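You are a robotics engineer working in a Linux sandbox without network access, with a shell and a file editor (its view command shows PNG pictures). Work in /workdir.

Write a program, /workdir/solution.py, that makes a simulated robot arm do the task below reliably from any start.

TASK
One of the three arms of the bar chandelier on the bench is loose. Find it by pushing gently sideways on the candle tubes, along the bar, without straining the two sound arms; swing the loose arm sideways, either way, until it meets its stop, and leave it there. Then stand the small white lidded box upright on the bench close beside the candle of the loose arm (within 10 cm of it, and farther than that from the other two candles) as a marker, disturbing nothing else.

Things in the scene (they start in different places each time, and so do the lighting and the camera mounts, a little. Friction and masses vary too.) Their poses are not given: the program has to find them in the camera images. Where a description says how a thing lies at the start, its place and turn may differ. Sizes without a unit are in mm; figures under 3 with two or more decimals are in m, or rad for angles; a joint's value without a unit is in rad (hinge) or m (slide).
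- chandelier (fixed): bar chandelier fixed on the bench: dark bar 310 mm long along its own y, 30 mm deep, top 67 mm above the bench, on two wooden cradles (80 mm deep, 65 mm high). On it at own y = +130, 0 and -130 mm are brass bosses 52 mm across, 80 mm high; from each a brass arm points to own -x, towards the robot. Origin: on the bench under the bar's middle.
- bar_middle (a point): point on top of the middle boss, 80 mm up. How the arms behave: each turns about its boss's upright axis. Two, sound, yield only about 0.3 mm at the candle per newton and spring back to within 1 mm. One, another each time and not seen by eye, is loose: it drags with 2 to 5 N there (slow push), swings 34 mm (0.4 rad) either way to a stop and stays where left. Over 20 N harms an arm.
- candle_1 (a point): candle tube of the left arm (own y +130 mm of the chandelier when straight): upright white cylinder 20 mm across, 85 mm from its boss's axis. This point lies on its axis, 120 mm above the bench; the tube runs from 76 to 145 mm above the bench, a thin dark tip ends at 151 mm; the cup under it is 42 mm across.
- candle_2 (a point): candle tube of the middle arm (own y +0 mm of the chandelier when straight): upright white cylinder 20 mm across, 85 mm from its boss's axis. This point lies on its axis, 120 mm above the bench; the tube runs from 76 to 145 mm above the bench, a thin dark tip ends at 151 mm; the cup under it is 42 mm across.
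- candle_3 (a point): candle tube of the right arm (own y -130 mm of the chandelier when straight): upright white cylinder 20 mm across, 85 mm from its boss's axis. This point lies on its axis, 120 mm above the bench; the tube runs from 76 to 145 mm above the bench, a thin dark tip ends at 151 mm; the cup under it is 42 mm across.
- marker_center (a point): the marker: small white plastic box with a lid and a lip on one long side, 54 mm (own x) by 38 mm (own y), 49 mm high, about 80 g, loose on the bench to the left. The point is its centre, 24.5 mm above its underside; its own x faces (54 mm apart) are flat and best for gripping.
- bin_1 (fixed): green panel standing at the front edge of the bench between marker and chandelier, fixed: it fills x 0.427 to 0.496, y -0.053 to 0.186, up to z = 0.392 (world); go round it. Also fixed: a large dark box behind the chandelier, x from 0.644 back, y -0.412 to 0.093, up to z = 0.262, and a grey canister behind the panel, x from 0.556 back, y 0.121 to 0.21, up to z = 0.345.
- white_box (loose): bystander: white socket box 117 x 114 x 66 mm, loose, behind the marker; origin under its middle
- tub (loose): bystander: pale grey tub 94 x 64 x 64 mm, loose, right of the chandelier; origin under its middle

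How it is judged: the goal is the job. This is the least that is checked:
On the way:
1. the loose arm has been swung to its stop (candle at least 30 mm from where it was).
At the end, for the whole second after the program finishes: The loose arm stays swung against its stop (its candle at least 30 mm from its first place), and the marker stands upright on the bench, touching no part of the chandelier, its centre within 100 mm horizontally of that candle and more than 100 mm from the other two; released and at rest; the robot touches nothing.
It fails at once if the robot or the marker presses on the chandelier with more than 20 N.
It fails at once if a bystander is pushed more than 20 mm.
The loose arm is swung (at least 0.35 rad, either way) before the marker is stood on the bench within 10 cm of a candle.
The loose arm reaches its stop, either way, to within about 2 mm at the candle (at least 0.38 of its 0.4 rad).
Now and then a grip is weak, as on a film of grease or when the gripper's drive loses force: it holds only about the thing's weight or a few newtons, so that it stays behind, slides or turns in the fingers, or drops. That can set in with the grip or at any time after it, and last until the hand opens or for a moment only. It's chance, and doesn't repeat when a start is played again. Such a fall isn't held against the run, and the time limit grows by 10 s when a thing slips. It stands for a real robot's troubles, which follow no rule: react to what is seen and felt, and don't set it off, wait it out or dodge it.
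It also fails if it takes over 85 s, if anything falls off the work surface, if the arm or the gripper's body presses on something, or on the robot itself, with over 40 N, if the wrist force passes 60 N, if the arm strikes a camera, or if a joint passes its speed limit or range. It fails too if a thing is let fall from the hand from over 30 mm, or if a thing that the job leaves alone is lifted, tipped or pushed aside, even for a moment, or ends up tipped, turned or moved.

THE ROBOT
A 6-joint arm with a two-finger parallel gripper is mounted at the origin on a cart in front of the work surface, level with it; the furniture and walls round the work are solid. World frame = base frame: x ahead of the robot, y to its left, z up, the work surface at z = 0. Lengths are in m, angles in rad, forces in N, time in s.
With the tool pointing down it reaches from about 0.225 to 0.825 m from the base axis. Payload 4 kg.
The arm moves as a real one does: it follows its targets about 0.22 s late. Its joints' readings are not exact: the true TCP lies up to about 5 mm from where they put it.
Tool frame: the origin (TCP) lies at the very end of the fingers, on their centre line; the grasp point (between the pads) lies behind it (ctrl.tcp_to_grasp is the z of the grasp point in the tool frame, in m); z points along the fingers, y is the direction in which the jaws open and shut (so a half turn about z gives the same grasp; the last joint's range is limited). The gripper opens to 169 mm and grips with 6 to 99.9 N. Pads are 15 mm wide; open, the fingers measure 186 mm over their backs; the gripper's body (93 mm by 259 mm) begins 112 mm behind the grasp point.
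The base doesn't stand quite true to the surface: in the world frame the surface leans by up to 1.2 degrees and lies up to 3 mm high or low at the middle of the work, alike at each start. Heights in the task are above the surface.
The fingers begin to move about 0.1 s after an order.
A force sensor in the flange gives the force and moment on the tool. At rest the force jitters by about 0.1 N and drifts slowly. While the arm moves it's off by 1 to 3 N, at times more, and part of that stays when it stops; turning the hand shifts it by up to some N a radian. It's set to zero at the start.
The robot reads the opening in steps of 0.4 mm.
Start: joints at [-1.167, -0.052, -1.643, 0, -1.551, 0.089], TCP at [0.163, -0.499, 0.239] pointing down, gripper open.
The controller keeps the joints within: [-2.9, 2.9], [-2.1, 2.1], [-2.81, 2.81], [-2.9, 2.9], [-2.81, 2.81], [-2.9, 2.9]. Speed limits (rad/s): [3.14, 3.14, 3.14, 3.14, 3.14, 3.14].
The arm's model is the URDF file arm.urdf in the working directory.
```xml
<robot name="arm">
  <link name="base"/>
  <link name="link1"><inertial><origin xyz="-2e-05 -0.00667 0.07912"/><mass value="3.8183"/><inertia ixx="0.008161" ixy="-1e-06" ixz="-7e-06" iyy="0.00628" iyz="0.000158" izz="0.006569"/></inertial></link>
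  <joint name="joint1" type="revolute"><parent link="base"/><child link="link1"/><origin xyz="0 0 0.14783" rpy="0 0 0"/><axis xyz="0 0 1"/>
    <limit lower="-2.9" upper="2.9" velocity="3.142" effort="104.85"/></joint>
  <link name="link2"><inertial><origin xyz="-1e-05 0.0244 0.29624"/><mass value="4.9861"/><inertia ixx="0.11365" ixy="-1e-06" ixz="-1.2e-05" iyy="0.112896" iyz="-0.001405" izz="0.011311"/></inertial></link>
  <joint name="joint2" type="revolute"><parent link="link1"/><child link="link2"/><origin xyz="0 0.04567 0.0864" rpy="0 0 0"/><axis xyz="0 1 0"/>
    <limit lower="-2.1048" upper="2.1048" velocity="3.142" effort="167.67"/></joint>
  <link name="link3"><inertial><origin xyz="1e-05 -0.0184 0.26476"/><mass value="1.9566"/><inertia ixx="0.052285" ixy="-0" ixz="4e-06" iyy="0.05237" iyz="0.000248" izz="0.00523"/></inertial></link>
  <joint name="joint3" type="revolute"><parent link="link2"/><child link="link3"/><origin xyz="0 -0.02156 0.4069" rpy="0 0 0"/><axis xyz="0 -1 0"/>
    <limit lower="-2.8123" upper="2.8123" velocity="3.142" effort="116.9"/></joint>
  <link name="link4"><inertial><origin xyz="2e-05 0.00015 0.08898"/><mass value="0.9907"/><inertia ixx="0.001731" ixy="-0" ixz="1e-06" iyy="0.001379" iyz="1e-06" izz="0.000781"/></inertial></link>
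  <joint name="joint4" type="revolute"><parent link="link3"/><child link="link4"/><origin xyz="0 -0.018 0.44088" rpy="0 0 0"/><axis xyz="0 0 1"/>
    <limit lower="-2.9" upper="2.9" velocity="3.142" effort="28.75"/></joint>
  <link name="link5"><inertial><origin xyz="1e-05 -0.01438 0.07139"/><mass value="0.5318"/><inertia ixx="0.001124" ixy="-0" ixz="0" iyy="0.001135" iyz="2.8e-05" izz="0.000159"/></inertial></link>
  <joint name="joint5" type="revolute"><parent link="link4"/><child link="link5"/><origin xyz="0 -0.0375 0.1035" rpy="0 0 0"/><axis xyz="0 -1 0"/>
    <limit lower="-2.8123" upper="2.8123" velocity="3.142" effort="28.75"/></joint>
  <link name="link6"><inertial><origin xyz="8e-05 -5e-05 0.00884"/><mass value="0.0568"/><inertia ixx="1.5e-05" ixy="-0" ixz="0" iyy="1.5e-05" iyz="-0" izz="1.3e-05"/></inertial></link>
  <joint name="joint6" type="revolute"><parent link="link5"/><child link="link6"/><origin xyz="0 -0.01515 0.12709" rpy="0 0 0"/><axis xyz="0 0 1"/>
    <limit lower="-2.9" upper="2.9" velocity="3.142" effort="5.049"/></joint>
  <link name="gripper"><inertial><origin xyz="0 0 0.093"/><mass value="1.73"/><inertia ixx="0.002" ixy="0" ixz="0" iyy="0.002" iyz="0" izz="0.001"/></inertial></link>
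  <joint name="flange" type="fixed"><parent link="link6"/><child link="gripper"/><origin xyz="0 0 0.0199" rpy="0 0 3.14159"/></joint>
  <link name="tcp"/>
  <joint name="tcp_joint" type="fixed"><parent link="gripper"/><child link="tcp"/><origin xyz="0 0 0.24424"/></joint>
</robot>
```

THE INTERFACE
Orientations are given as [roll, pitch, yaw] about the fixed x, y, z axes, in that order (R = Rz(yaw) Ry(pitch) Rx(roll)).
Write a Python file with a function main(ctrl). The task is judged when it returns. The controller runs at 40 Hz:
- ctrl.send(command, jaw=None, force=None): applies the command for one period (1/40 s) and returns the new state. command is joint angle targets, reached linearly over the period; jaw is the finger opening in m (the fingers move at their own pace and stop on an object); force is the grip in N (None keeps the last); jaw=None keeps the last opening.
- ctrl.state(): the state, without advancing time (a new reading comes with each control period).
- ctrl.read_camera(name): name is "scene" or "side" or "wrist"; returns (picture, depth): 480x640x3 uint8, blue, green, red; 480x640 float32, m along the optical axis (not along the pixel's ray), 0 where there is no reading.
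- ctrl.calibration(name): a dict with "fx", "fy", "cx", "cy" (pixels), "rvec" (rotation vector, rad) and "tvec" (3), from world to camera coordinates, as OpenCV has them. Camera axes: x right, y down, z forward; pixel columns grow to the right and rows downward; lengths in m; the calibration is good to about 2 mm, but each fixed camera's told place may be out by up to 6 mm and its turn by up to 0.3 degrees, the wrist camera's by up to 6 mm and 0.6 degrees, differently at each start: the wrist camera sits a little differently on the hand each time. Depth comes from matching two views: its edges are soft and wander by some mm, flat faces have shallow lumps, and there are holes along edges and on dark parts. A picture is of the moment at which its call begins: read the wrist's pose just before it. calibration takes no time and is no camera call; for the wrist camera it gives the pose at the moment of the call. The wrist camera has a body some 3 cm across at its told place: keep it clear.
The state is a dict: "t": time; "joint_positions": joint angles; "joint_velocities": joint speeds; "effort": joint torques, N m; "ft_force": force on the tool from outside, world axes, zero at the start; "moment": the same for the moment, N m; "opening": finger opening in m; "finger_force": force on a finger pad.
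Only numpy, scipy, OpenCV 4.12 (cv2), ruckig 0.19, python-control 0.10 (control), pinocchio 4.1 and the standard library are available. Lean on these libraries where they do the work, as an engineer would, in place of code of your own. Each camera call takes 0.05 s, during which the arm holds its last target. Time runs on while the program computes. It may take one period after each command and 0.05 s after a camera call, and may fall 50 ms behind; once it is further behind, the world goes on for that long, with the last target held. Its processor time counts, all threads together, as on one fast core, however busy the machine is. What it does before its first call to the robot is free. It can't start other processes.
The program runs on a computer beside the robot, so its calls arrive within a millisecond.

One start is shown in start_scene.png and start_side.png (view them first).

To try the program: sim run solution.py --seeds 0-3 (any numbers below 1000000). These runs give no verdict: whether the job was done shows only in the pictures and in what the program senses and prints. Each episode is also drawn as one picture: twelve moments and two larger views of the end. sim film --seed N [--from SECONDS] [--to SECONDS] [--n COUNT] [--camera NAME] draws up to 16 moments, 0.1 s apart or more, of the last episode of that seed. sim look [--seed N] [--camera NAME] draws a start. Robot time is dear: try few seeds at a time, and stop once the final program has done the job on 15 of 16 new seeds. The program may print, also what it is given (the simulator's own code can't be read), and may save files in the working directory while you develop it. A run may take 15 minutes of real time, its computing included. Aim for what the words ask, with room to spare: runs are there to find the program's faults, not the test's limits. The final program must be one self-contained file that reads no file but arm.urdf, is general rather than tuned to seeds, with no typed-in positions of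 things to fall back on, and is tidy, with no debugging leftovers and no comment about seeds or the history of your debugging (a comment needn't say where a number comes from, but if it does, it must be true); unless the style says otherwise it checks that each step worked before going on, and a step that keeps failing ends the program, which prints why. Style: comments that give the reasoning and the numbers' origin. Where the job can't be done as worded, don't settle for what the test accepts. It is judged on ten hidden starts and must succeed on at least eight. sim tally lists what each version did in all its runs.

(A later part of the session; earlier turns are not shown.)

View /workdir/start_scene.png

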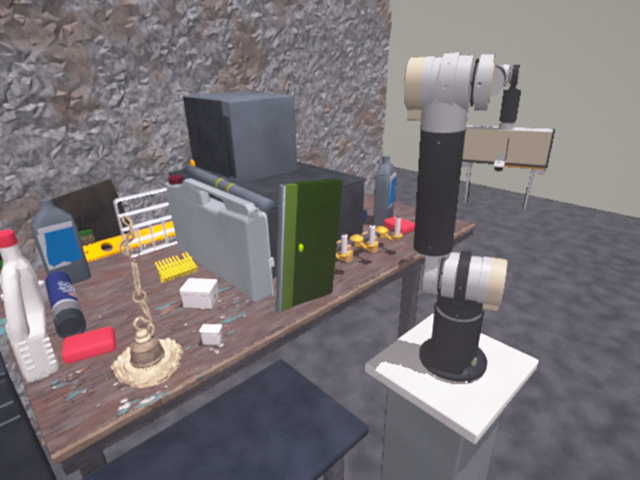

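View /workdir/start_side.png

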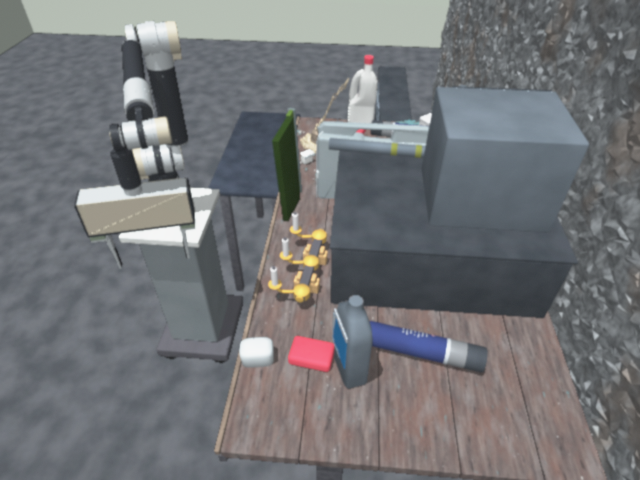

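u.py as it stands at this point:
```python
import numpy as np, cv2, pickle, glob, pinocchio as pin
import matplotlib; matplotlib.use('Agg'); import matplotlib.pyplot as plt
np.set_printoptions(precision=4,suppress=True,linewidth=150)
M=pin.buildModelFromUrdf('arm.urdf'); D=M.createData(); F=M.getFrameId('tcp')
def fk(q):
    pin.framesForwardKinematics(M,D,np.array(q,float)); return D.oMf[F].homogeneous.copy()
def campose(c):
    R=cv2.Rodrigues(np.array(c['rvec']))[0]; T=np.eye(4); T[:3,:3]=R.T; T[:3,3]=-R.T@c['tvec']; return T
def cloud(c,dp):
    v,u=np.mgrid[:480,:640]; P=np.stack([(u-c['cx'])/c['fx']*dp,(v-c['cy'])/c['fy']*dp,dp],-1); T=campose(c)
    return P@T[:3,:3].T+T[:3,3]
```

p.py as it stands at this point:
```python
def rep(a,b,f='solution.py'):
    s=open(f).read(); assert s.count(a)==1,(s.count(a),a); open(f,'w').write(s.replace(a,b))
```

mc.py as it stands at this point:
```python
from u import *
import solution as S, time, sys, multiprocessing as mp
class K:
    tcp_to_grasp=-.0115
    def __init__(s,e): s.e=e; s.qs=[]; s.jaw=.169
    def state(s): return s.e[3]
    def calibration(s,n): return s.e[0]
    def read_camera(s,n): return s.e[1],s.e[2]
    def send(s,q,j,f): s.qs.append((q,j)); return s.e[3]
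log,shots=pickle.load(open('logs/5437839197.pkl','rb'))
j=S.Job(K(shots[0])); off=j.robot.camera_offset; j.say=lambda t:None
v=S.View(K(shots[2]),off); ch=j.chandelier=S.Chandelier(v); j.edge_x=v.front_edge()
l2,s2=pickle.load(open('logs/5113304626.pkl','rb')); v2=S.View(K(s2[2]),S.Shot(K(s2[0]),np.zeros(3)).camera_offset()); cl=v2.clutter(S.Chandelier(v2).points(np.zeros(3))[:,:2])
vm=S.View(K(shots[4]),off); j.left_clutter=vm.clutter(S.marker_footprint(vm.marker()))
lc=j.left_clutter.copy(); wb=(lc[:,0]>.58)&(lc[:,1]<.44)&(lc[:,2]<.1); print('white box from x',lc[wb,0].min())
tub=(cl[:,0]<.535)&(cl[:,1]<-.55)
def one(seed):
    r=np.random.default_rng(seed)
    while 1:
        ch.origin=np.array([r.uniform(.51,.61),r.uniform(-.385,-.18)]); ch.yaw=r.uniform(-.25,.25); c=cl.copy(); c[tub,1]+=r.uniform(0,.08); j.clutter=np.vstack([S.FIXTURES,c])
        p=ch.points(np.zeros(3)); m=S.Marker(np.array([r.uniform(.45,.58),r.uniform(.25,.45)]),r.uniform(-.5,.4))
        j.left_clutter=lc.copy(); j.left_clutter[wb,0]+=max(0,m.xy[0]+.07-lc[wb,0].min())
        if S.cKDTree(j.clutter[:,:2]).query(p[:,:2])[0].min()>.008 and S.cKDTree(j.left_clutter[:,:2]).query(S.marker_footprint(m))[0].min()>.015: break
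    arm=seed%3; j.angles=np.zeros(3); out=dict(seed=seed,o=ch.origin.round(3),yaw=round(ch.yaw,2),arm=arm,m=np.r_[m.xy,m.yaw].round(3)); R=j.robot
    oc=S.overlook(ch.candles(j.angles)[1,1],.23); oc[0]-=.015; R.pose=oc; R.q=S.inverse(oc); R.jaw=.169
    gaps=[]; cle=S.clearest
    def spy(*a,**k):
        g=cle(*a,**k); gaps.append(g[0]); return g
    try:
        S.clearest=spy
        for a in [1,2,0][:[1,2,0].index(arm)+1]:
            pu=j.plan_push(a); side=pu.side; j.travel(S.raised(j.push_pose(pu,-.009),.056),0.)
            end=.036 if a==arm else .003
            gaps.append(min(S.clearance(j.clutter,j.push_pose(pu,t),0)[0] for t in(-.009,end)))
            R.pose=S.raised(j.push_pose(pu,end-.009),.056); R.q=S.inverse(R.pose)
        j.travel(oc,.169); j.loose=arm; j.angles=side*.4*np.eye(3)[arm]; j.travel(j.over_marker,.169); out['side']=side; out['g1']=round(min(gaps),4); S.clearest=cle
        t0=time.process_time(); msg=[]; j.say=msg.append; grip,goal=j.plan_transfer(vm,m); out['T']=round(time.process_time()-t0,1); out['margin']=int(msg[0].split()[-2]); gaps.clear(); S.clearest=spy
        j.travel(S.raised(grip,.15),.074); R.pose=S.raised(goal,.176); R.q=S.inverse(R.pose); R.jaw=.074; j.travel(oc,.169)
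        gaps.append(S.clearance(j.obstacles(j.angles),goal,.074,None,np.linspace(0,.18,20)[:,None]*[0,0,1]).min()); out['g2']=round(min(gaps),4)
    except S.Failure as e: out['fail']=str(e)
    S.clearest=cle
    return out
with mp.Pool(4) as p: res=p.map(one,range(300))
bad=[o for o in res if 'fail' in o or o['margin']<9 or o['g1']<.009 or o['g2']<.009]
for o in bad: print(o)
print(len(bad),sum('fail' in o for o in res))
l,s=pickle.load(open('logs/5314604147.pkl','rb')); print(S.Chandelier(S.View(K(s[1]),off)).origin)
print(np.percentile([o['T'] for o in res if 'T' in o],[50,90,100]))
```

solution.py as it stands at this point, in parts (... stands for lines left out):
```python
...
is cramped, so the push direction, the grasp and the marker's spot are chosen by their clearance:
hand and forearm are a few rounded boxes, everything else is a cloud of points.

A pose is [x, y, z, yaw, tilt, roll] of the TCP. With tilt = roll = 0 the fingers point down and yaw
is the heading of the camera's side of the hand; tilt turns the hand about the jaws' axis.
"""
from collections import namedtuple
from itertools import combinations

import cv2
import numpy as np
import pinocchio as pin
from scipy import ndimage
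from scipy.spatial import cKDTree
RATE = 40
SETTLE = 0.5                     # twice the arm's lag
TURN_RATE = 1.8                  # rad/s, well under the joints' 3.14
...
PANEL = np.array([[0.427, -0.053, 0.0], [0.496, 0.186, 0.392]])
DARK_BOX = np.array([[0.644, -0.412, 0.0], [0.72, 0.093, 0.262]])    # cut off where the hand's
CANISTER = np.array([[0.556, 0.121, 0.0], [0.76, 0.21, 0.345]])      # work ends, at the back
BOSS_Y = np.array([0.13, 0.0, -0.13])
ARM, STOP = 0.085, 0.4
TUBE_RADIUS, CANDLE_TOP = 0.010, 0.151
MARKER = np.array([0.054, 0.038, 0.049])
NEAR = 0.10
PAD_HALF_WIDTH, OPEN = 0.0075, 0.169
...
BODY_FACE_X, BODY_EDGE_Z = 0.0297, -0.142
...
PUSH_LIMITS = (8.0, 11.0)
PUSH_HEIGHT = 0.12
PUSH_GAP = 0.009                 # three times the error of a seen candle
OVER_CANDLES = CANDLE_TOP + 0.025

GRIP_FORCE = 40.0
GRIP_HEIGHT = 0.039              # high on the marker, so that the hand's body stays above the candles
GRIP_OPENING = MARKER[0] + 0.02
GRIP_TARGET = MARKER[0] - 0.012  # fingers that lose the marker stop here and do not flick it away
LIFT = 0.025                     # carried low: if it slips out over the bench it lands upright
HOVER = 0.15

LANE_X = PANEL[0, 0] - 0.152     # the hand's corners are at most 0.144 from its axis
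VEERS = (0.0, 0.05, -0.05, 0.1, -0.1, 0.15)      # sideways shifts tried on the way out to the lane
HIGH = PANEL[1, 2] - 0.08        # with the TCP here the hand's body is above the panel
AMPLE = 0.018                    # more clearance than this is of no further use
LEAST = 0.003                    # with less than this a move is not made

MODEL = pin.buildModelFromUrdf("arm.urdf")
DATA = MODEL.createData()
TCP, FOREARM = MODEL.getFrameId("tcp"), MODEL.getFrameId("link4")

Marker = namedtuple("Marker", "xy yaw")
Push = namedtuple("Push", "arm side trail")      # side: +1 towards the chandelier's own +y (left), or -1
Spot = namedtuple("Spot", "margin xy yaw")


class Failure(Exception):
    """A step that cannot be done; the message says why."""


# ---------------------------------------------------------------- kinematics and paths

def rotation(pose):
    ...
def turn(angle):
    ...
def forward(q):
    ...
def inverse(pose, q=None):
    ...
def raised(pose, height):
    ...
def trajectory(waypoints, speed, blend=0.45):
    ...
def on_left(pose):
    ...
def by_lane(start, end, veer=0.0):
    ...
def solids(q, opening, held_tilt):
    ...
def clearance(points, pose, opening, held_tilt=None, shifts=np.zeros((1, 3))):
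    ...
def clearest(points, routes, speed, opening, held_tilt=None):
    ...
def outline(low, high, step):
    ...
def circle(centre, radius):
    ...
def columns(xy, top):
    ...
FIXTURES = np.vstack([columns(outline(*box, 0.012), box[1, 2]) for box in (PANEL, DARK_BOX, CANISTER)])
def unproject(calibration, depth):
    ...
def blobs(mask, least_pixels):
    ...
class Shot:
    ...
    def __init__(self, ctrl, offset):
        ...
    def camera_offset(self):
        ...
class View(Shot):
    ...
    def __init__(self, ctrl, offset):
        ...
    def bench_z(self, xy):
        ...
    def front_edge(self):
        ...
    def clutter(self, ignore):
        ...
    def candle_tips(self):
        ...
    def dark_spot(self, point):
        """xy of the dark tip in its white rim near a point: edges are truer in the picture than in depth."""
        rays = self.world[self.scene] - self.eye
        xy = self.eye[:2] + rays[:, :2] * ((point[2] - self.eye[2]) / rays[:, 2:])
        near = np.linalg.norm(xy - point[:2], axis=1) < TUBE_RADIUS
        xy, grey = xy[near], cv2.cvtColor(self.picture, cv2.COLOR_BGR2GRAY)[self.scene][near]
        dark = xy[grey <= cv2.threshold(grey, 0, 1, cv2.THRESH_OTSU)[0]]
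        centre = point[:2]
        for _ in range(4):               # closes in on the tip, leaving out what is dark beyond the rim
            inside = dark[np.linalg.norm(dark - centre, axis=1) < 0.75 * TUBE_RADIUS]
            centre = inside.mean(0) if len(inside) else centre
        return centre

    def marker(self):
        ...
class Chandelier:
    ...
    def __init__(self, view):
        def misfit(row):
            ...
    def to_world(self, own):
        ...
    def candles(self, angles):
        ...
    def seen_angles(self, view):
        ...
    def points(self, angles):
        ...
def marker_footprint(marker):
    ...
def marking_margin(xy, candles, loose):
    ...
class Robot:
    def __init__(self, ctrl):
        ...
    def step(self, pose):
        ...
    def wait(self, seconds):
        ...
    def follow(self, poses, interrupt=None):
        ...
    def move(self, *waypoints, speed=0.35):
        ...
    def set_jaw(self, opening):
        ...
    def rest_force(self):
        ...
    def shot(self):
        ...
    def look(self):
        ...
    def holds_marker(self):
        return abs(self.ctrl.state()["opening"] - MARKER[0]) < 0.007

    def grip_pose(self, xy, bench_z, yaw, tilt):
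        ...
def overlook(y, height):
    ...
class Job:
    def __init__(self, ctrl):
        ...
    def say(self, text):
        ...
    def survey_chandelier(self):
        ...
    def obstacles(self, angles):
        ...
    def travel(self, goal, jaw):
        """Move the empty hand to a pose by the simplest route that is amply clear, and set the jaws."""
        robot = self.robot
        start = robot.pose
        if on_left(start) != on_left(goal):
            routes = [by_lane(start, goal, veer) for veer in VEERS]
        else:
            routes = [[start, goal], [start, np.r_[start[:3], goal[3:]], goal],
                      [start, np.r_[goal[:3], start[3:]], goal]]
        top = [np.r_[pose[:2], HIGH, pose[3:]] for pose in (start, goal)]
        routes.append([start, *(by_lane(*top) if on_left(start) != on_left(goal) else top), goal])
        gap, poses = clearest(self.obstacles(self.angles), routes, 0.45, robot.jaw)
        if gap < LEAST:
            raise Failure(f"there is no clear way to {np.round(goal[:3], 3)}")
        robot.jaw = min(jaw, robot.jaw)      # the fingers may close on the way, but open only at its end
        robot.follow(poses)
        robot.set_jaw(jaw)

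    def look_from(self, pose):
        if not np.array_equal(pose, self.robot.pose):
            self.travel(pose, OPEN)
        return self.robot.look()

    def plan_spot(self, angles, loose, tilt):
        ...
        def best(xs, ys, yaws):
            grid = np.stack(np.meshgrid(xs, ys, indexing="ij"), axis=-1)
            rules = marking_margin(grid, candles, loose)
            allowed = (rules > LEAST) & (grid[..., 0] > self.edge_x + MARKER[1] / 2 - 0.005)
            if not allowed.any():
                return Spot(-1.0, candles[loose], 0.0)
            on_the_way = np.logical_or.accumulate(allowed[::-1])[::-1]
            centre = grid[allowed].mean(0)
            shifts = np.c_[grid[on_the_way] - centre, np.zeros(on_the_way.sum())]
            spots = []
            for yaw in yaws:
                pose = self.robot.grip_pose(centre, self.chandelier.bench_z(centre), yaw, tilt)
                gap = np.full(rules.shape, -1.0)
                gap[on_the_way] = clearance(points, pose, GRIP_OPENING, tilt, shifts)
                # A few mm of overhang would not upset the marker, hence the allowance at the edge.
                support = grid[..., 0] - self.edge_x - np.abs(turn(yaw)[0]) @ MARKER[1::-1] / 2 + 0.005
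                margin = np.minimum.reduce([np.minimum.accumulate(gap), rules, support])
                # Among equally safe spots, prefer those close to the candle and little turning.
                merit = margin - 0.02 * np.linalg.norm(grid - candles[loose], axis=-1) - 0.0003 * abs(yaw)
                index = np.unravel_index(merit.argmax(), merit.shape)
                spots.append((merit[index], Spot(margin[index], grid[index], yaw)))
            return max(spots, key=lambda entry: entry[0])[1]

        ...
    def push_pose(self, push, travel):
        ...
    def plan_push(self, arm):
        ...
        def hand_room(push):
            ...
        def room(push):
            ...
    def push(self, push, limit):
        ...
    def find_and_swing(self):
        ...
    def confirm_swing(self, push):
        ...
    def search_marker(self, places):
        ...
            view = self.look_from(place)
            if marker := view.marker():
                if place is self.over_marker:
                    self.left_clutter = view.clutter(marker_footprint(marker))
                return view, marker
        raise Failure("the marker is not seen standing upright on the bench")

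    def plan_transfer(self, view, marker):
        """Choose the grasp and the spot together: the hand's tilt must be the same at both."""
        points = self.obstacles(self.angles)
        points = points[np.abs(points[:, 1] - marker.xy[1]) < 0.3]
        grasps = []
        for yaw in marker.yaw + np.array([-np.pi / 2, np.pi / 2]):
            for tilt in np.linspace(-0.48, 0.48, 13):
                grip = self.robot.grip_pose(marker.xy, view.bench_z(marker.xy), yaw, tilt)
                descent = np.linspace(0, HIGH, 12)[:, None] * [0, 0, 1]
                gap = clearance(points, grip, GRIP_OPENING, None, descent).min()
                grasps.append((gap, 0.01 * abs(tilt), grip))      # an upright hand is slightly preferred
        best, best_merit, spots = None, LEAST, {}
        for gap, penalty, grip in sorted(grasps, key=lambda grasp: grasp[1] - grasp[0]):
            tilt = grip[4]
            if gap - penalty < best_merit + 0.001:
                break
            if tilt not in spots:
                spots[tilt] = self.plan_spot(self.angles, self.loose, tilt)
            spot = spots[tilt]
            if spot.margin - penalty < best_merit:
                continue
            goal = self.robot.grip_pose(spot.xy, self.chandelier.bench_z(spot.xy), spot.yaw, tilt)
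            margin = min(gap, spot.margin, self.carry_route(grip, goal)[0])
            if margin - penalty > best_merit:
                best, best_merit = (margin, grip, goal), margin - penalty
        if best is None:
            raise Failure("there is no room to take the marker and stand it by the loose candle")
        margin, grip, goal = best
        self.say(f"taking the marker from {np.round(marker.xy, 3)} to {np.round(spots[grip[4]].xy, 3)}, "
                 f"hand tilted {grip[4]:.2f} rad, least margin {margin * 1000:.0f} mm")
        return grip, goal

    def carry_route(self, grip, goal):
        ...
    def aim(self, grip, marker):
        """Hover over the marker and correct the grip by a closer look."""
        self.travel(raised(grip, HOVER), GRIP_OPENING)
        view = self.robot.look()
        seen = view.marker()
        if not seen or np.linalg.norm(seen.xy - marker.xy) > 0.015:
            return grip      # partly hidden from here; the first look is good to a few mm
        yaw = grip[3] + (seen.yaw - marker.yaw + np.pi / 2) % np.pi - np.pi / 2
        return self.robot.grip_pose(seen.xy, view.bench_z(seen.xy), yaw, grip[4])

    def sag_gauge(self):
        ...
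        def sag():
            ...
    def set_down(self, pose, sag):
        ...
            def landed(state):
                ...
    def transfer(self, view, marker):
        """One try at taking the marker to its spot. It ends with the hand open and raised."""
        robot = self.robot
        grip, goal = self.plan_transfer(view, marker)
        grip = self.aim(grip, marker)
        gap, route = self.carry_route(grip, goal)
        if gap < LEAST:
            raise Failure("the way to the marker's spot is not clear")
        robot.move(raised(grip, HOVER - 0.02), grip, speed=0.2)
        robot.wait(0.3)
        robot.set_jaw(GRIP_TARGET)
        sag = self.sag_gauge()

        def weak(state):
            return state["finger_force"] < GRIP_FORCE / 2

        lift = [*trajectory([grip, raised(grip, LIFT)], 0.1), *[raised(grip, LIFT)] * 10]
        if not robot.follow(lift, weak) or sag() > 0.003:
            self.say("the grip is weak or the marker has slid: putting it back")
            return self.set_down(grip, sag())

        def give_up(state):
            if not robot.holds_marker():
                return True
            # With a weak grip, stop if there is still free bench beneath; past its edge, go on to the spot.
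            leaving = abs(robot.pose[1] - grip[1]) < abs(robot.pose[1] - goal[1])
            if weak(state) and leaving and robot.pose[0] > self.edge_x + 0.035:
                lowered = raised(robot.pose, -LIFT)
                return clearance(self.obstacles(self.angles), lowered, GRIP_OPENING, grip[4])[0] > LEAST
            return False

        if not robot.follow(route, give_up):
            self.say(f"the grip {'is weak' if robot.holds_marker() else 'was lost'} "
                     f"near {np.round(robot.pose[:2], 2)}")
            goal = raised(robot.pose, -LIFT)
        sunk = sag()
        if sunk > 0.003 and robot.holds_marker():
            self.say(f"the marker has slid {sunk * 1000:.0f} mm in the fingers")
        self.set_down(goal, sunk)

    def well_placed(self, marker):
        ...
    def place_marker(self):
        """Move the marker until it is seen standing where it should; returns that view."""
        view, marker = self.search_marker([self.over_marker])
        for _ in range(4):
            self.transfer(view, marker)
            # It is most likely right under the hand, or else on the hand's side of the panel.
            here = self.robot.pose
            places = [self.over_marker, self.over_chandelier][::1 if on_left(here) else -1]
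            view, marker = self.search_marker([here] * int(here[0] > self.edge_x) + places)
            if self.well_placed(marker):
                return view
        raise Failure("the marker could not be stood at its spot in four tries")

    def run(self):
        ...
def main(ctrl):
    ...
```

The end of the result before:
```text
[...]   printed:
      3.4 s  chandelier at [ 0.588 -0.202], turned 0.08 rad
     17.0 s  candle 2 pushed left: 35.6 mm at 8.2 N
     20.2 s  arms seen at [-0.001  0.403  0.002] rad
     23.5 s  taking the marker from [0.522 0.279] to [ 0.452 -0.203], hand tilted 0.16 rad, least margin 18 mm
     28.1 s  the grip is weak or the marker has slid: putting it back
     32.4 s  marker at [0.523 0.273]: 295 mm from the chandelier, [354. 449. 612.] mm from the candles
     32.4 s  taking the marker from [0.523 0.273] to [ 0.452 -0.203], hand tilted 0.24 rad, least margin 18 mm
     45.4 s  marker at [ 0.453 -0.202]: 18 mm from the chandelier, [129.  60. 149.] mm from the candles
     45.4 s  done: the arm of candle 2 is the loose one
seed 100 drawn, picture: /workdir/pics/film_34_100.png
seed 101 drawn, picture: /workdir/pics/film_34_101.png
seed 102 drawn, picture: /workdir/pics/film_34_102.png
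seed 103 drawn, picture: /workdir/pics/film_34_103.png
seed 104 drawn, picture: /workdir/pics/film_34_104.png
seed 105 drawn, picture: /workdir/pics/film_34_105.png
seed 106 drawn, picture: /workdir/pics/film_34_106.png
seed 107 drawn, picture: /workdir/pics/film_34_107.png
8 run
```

```bash
cd /workdir; cat solution.py tail.py > dev.py; sim run dev.py --seeds 103 | tail -5; sim look --seed 101 --camera scene; python3 - <<'E'
from u import *
import solution as S, os
f=max(glob.glob('logs/*.pkl'),key=os.path.getmtime); os.system('cp %s s103.pkl'%f)
class K:
    def __init__(s,e): s.e=e
    def state(s): return s.e[3]
    def calibration(s,n): return s.e[0]
    def read_camera(s,n): return s.e[1],s.e[2]
log,shots=pickle.load(open(f,'rb')); off=S.Shot(K(shots[0]),np.zeros(3)).camera_offset()
print(S.View(K(shots[4]),off).marker()); cv2.imwrite('o.png',np.hstack([shots[3][1],shots[4][1]]))
E
```

View /workdir/o.png

View /workdir/pics/film_34_101.png

```text
     34.6 s  arms seen at [ 0.401 -0.008  0.007] rad
    Stopped: there is no room to take the marker and stand it by the loose candle.
    logs/5953075675.pkl
seed 103 drawn, picture: /workdir/pics/film_35_103.png
1 run
picture: /workdir/pics/look_1.png
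Marker(xy=array([0.5018, 0.2474]), yaw=np.float64(-0.6089743272450319))
```

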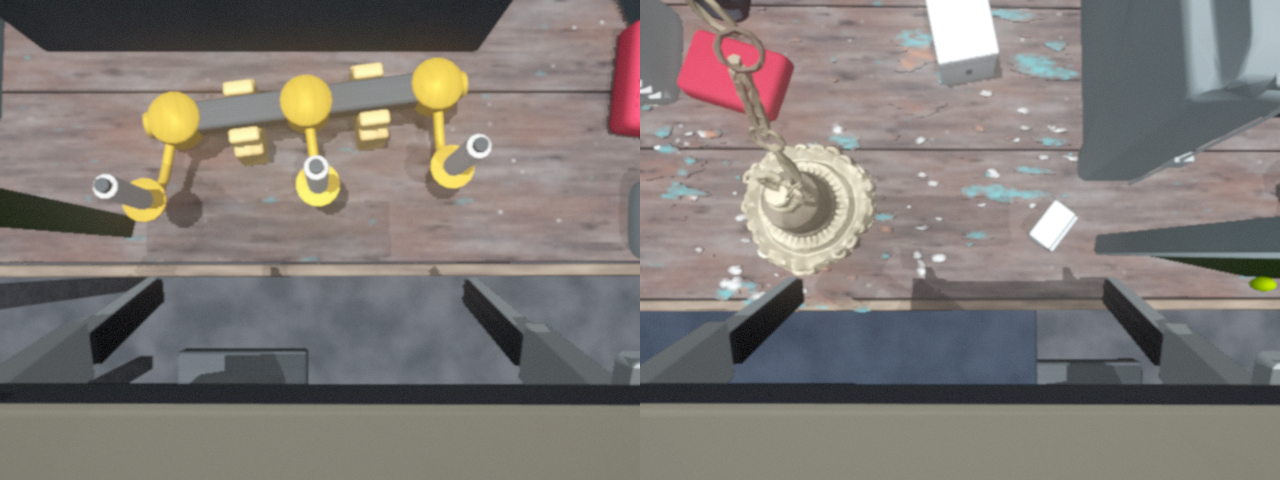

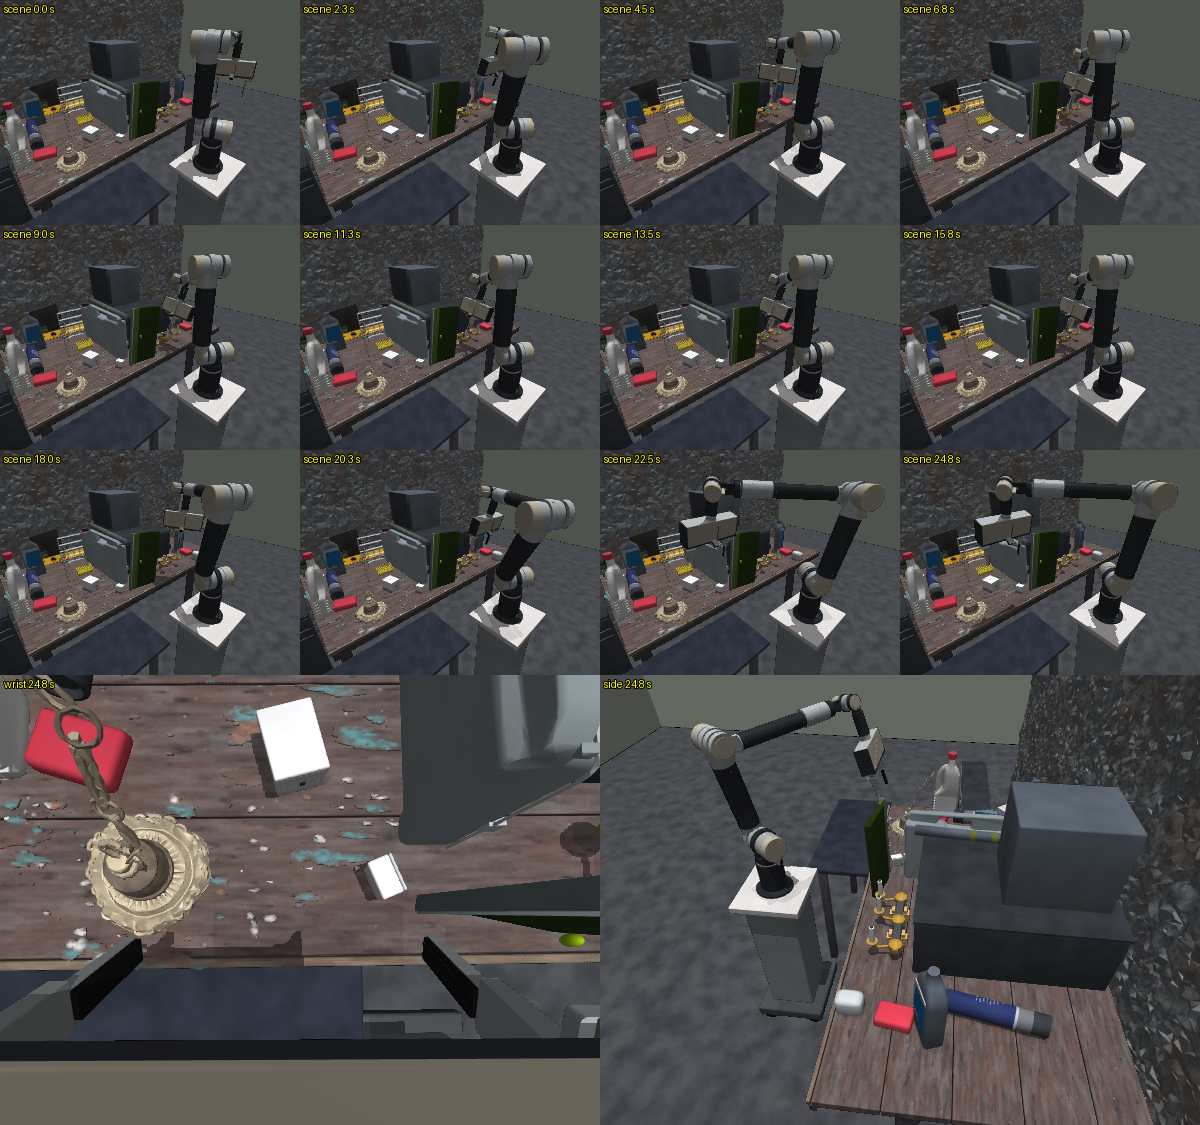

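```bash
cd /workdir; python3 - <<'E'
from p import rep
s=open('solution.py').read()
a=s.index('    def plan_transfer'); b=s.index('    def aim')
s=s[:a]+'''    def grasps(self, view, marker, twists):
        """(clearance, penalty, pose) of the ways to grip the marker's flat ends from above, best first."""
        points = self.obstacles(self.angles)
        points = points[np.abs(points[:, 1] - marker.xy[1]) < 0.35]
        descent = np.linspace(0, HIGH, 12)[:, None] * [0, 0, 1]
        grasps = []
        for flip, twist, tilt in product((-np.pi / 2, np.pi / 2), twists, TILTS):
            grip = self.robot.grip_pose(marker.xy, view.bench_z(marker.xy), marker.yaw + flip + twist, tilt)
            penalty = 0.01 * abs(tilt) + 0.015 * abs(twist)      # upright and square is slightly preferred
            grasps.append((clearance(points, grip, PICK_OPENING, None, descent).min(), penalty, grip))
        return sorted(grasps, key=lambda grasp: grasp[1] - grasp[0])

    def best_carry(self, grasps, plan_goal):
        """The best grasp together with its goal; `plan_goal(grip)` gives (margin, pose)."""
        best, best_merit = Carry(-1.0, None, None), -1.0
        for gap, penalty, grip in grasps:
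            if gap < LEAST or gap - penalty < best_merit + 0.001:
                continue
            margin, goal = plan_goal(grip)
            if margin > LEAST and margin - penalty > best_merit:
                margin = min(gap, margin, self.carry_route(grip, goal)[0])
                if margin > LEAST and margin - penalty > best_merit:
                    best, best_merit = Carry(margin, grip, goal), margin - penalty
        return best

    def plan_carry(self, view, marker):
        """Plan to take the marker to its spot or, if it stands too cramped for that, first into the open.

        Grasp and goal are chosen together, because the hand's tilt must be the same at both.
        """
        spots = cache(lambda tilt: self.plan_spot(self.angles, self.loose, tilt))

        def by_the_candle(grip):
            margin, xy, yaw = spots(grip[4])
            return margin, self.robot.grip_pose(xy, self.chandelier.bench_z(xy), yaw, grip[4])

        def in_the_open(grip):
            # The hand turns the marker square to the bench, where an upright hand fits best afterwards.
            steps = np.array(list(product(np.arange(-4, 3), np.arange(-6, 9), [0]))) * 0.02
            steps = steps[marker.xy[0] + steps[:, 0] > self.edge_x + 0.05]
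            goal, upright = (self.robot.grip_pose(marker.xy, view.bench_z(marker.xy),
                                                  np.sign(grip[3]) * np.pi / 2, tilt) for tilt in (grip[4], 0.0))
            points = self.obstacles(self.angles)
            gaps = np.minimum(clearance(points, goal, PICK_OPENING, grip[4], steps),
                              clearance(points, upright, PICK_OPENING, 0.0, steps))
            index = np.argmax(gaps - 0.01 * np.linalg.norm(steps, axis=1))
            return gaps[index], goal + np.r_[steps[index], 0, 0, 0]

        square = self.grasps(view, marker, [0.0])
        carry, where = self.best_carry(square, by_the_candle), "to the loose candle"
        cramped = all(gap < AMPLE / 2 for gap, _, grip in square if abs(grip[4]) < 0.2)
        if carry.margin < AMPLE / 2 and cramped and on_left(marker.xy):
            # Up to 0.45 rad askew the pads still land on the flat ends, which is enough for a short move.
            shift = self.best_carry(self.grasps(view, marker, np.linspace(-0.45, 0.45, 7)), in_the_open)
            if shift.margin > carry.margin:
                carry, where = shift, "into the open"
        if carry.margin < LEAST:
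            raise Failure("there is no room to take the marker and stand it by the loose candle")
        self.say(f"taking the marker from {np.round(marker.xy, 3)} {where}, "
                 f"hand tilted {carry.grip[4]:.2f} rad, least margin {carry.margin * 1000:.0f} mm")
        return carry

    def carry_route(self, grip, goal):
        start, end = raised(grip, LIFT), raised(goal, LIFT)
        routes = [by_lane(start, end, veer) for veer in VEERS]
        if on_left(start) == on_left(end):
            routes = [[start, end], [start, np.r_[end[:3], start[3:]], end], routes[0]]
        speed = 0.15 if on_left(start) == on_left(end) else 0.35
        return clearest(self.obstacles(self.angles), routes, speed, MARKER[0], grip[4])

'''+s[b:]
open('solution.py','w').write(s)
rep("grip, goal = self.plan_transfer(view, marker)","_, grip, goal = self.plan_carry(view, marker)")
rep("from itertools import combinations","from functools import cache\nfrom itertools import combinations, product")
rep('''Spot = namedtuple("Spot", "margin xy yaw")
''','''Spot = namedtuple("Spot", "margin xy yaw")
Carry = namedtuple("Carry", "margin grip goal")
''')
rep('''GRIP_OPENING = MARKER[0] + 0.02
''','''TILTS = np.linspace(-0.56, 0.56, 15)
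PICK_OPENING = MARKER[0] + 0.026
RELEASE_OPENING = MARKER[0] + 0.018
''')
rep("self.travel(raised(grip, HOVER), GRIP_OPENING)","self.travel(raised(grip, HOVER), PICK_OPENING)")
s=open('solution.py').read().replace("GRIP_OPENING","RELEASE_OPENING"); open('solution.py','w').write(s)
rep('''abs(self.ctrl.state()["opening"] - MARKER[0]) < 0.007''','''self.ctrl.state()["opening"] > GRIP_TARGET + 0.005''')
s=open('solution.py').read()
a=s.index('        start = robot.pose\n'); b=s.index('    def look_from')
s=s[:a]+'''        if jaw < robot.jaw:              # it travels with the narrower of the two openings
            robot.set_jaw(jaw)
        start = robot.pose
        up, over = (np.r_[pose[:2], HIGH, pose[3:]] for pose in (start, goal))
        if on_left(start) != on_left(goal):
            routes = [by_lane(start, goal, veer) for veer in VEERS] + [[start, *by_lane(up, over), goal]]
        else:
            routes = [[start, goal], [start, np.r_[start[:3], goal[3:]], goal],
                      [start, np.r_[goal[:3], start[3:]], goal], [start, up, over, goal],
                      [start, up, np.r_[up[:3], goal[3:]], over, goal]]
        gap, poses = clearest(self.obstacles(self.angles), routes, 0.45, robot.jaw)
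        if gap < LEAST:
            raise Failure(f"there is no clear way to {np.round(goal[:3], 3)}")
        robot.follow(poses)
        if jaw > robot.jaw:
            robot.set_jaw(jaw)

'''+s[b:]
open('solution.py','w').write(s)
rep('''        for _ in range(4):
            self.transfer''','''        for _ in range(5):
            self.transfer''')
rep("in four tries","in five tries")
rep('"""One try at taking the marker to its spot. It','"""One try at moving the marker as planned. It')
rep("the way to the marker's spot is not clear","the way for the marker is not clear")
s=open('mc.py').read()
s=s.replace("r.uniform(.45,.58),r.uniform(.25,.45)]),r.uniform(-.5,.4)","r.uniform(.44,.58),r.uniform(.22,.46)]),r.uniform(-.75,.5)").replace("S.cKDTree(j.left_clutter[:,:2])","S.cKDTree(np.vstack([S.FIXTURES,j.left_clutter])[:,:2])").replace("[0].min()>.015","[0].min()>.01")
s=s.replace("grip,goal=j.plan_transfer(vm,m);","""_,grip,goal=j.plan_carry(vm,m)
        if S.on_left(goal):
            out['shift']=(int(msg[0].split()[-2]),round((grip[3]-m.yaw)%np.pi-np.pi/2,2),round(grip[4],2)); j.travel(S.raised(grip,.15),.08); R.pose=S.raised(goal,.176); R.q=S.inverse(R.pose); msg.clear()
            _,grip,goal=j.plan_carry(vm,S.Marker(goal[:2]-.0115*S.rotation(goal)[:2,2],-out['shift'][1]*(seed%2))); out['again']=S.on_left(goal)
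       """).replace("S.raised(grip,.15),.074","S.raised(grip,.15),.08").replace("goal,.074","goal,.072").replace("or o['margin']<9 or o['g1']<.009 or o['g2']<.009","or o['margin']<7 or o['g1']<.007 or o['g2']<.007 or 'shift' in o")
open('mc.py','w').write(s)
E
OMP_NUM_THREADS=1 OPENBLAS_NUM_THREADS=1 python3 mc.py | sed 's/np.float64//g;s/array//g;s/np.False_/F/'
```

```text
white box from x 0.6109317760383531
{'seed': 8, 'o': ([ 0.547, -0.363]), 'yaw': -0.01, 'arm': 2, 'm': ([ 0.476,  0.264, -0.508]), 'side': 1, 'g1': (0.018), 'shift': (18, (0.15), (0.32)), 'again': F, 'T': 1.2, 'margin': 18, 'g2': (0.018)}
{'seed': 20, 'o': ([ 0.538, -0.29 ]), 'yaw': -0.19, 'arm': 2, 'm': ([ 0.497,  0.237, -0.626]), 'side': -1, 'g1': (0.018), 'shift': (14, (0.3), (0.48)), 'again': F, 'T': 0.6, 'margin': 18, 'g2': (0.018)}
{'seed': 37, 'o': ([ 0.516, -0.347]), 'yaw': -0.2, 'arm': 1, 'm': ([ 0.538,  0.279, -0.588]), 'side': -1, 'g1': (0.018), 'shift': (18, (0.15), (0.32)), 'again': F, 'T': 0.9, 'margin': 10, 'g2': (0.011)}
{'seed': 52, 'o': ([ 0.512, -0.335]), 'yaw': 0.22, 'arm': 1, 'm': ([ 0.506,  0.248, -0.651]), 'side': 1, 'g1': (0.018), 'shift': (18, (0.45), (0.32)), 'again': F, 'T': 1.4, 'margin': 10, 'g2': (0.011)}
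{'seed': 61, 'o': ([ 0.534, -0.29 ]), 'yaw': -0.21, 'arm': 1, 'm': ([0.443, 0.225, 0.421]), 'side': -1, 'g1': (0.018), 'shift': (16, (-0.3), (0.4)), 'again': F, 'T': 2.0, 'margin': 13, 'g2': (0.014)}
{'seed': 63, 'o': ([ 0.539, -0.3  ]), 'yaw': 0.24, 'arm': 0, 'm': ([ 0.508,  0.264, -0.282]), 'side': 1, 'g1': (0.018), 'shift': (18, (0.0), (0.24)), 'again': F, 'T': 2.5, 'margin': 9, 'g2': (0.0087)}
{'seed': 79, 'o': ([ 0.547, -0.364]), 'yaw': 0.06, 'arm': 1, 'm': ([ 0.527,  0.247, -0.698]), 'side': 1, 'g1': (0.018), 'shift': (13, (0.45), (0.32)), 'again': F, 'T': 0.8, 'margin': 13, 'g2': (0.018)}
{'seed': 88, 'o': ([ 0.531, -0.241]), 'yaw': 0.09, 'arm': 1, 'm': ([ 0.533,  0.249, -0.534]), 'side': 1, 'g1': (0.018), 'shift': (16, (0.45), (0.32)), 'again': F, 'T': 1.5, 'margin': 11, 'g2': (0.0119)}
{'seed': 93, 'o': ([ 0.554, -0.228]), 'yaw': -0.23, 'arm': 0, 'm': ([0.58 , 0.256, 0.118]), 'side': 1, 'g1': (0.0058), 'T': 0.8, 'margin': 16, 'g2': (0.017)}
{'seed': 96, 'o': ([ 0.583, -0.235]), 'yaw': 0.02, 'arm': 0, 'm': ([ 0.514,  0.384, -0.634]), 'side': 1, 'g1': (0.018), 'T': 0.8, 'margin': 15, 'fail': 'there is no clear way to [0.517 0.387 0.187]'}
{'seed': 107, 'o': ([ 0.575, -0.287]), 'yaw': 0.0, 'arm': 2, 'm': ([ 0.509,  0.238, -0.23 ]), 'side': 1, 'g1': (0.018), 'shift': (18, (0.3), (0.4)), 'again': F, 'T': 0.7, 'margin': 18, 'g2': (0.018)}
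{'seed': 109, 'o': ([ 0.564, -0.213]), 'yaw': 0.13, 'arm': 1, 'm': ([ 0.524,  0.267, -0.561]), 'side': 1, 'g1': (0.018), 'shift': (18, (0.0), (0.56)), 'again': F, 'T': 1.3, 'margin': 17, 'g2': (0.018)}
{'seed': 117, 'o': ([ 0.523, -0.24 ]), 'yaw': 0.13, 'arm': 0, 'm': ([0.5  , 0.23 , 0.153]), 'side': 1, 'g1': (0.018), 'shift': (17, (0.0), (0.4)), 'again': F, 'T': 2.1, 'margin': 9, 'g2': (0.0088)}
{'seed': 134, 'o': ([ 0.576, -0.344]), 'yaw': -0.08, 'arm': 2, 'm': ([ 0.49 ,  0.229, -0.339]), 'side': 1, 'g1': (0.018), 'shift': (18, (0.15), (0.48)), 'again': F, 'T': 0.8, 'margin': 18, 'g2': (0.018)}
{'seed': 146, 'o': ([ 0.59 , -0.307]), 'yaw': -0.04, 'arm': 2, 'm': ([ 0.567,  0.258, -0.61 ]), 'side': 1, 'g1': (0.018), 'shift': (18, (0.3), (0.4)), 'again': F, 'T': 0.6, 'margin': 18, 'g2': (0.018)}
{'seed': 168, 'o': ([ 0.537, -0.377]), 'yaw': 0.16, 'arm': 0, 'm': ([ 0.524,  0.303, -0.634]), 'side': -1, 'g1': (0.018), 'T': 0.6, 'margin': 11, 'fail': 'there is no clear way to [ 0.397 -0.39   0.23 ]'}
{'seed': 176, 'o': ([ 0.528, -0.341]), 'yaw': 0.1, 'arm': 2, 'm': ([ 0.53 ,  0.267, -0.596]), 'side': 1, 'g1': (0.018), 'shift': (18, (0.15), (0.4)), 'again': F, 'T': 0.3, 'margin': 18, 'g2': (0.018)}
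{'seed': 185, 'o': ([ 0.532, -0.275]), 'yaw': -0.07, 'arm': 2, 'm': ([ 0.485,  0.264, -0.719]), 'side': 1, 'g1': (0.018), 'shift': (18, (0.3), (0.4)), 'again': F, 'T': 0.3, 'margin': 18, 'g2': (0.018)}
{'seed': 189, 'o': ([ 0.559, -0.356]), 'yaw': -0.02, 'arm': 0, 'm': ([ 0.46 ,  0.227, -0.512]), 'side': -1, 'g1': (0.018), 'shift': (18, (0.45), (0.4)), 'again': F, 'T': 0.4, 'margin': 18, 'g2': (0.018)}
{'seed': 195, 'o': ([ 0.513, -0.368]), 'yaw': 0.14, 'arm': 0, 'm': ([ 0.525,  0.261, -0.542]), 'side': -1, 'g1': (0.018), 'shift': (18, (0.15), (0.4)), 'again': F, 'T': 1.3, 'margin': 11, 'g2': (0.0125)}
{'seed': 197, 'o': ([ 0.512, -0.383]), 'yaw': -0.19, 'arm': 2, 'm': ([ 0.452,  0.229, -0.473]), 'side': 1, 'g1': (0.018), 'shift': (17, (0.3), (0.48)), 'fail': 'there is no room to take the marker and stand it by the loose candle'}
{'seed': 199, 'o': ([ 0.517, -0.312]), 'yaw': -0.1, 'arm': 1, 'm': ([0.569, 0.259, 0.463]), 'side': -1, 'g1': (0.018), 'shift': (18, (0.0), (0.4)), 'again': F, 'T': 2.0, 'margin': 10, 'g2': (0.011)}
{'seed': 201, 'o': ([ 0.564, -0.203]), 'yaw': 0.23, 'arm': 0, 'm': ([ 0.518,  0.257, -0.747]), 'side': 1, 'g1': (0.018), 'shift': (18, (0.45), (0.32)), 'again': F, 'T': 1.7, 'margin': 13, 'g2': (0.018)}
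{'seed': 204, 'o': ([ 0.564, -0.219]), 'yaw': 0.06, 'arm': 0, 'm': ([ 0.441,  0.268, -0.676]), 'side': 1, 'g1': (0.0179), 'shift': (18, (0.3), (0.32)), 'again': F, 'T': 1.2, 'margin': 15, 'g2': (0.0154)}
{'seed': 237, 'o': ([ 0.534, -0.323]), 'yaw': 0.03, 'arm': 0, 'm': ([ 0.442,  0.234, -0.382]), 'side': 1, 'g1': (0.018), 'shift': (18, (0.15), (0.48)), 'again': F, 'T': 1.7, 'margin': 11, 'g2': (0.0111)}
{'seed': 240, 'o': ([ 0.576, -0.382]), 'yaw': -0.13, 'arm': 0, 'm': ([ 0.513,  0.236, -0.451]), 'side': 1, 'g1': (0.018), 'shift': (14, (0.45), (0.32)), 'again': F, 'T': 0.4, 'margin': 18, 'g2': (0.018)}
{'seed': 244, 'o': ([ 0.519, -0.294]), 'yaw': -0.08, 'arm': 1, 'm': ([ 0.475,  0.227, -0.214]), 'side': 1, 'g1': (0.018), 'shift': (18, (0.15), (0.4)), 'again': F, 'T': 1.1, 'margin': 10, 'g2': (0.0114)}
{'seed': 265, 'o': ([ 0.542, -0.367]), 'yaw': 0.15, 'arm': 1, 'm': ([ 0.553,  0.263, -0.7  ]), 'side': 1, 'g1': (0.018), 'shift': (18, (0.3), (0.4)), 'again': F, 'T': 1.1, 'margin': 14, 'g2': (0.0152)}
{'seed': 268, 'o': ([ 0.527, -0.337]), 'yaw': -0.07, 'arm': 1, 'm': ([ 0.53 ,  0.24 , -0.621]), 'side': 1, 'g1': (0.018), 'shift': (5, (0.45), (0.24)), 'again': F, 'T': 1.2, 'margin': 11, 'g2': (0.0119)}
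{'seed': 285, 'o': ([ 0.514, -0.336]), 'yaw': 0.23, 'arm': 0, 'm': ([ 0.485,  0.438, -0.44 ]), 'side': -1, 'g1': (0.018), 'T': 1.2, 'margin': 7, 'g2': (0.0068)}
{'seed': 289, 'o': ([ 0.516, -0.357]), 'yaw': 0.16, 'arm': 1, 'm': ([0.535, 0.239, 0.479]), 'side': 1, 'g1': (0.018), 'shift': (15, (0.0), (0.4)), 'again': F, 'T': 1.3, 'margin': 10, 'g2': (0.0109)}
{'seed': 291, 'o': ([ 0.529, -0.286]), 'yaw': 0.12, 'arm': 0, 'm': ([ 0.517,  0.234, -0.488]), 'side': 1, 'g1': (0.018), 'shift': (11, (0.45), (0.32)), 'again': F, 'T': 1.6, 'margin': 10, 'g2': (0.0105)}
32 3
[ 0.5918 -0.2664]
[0.2 1.2 2.8]
```

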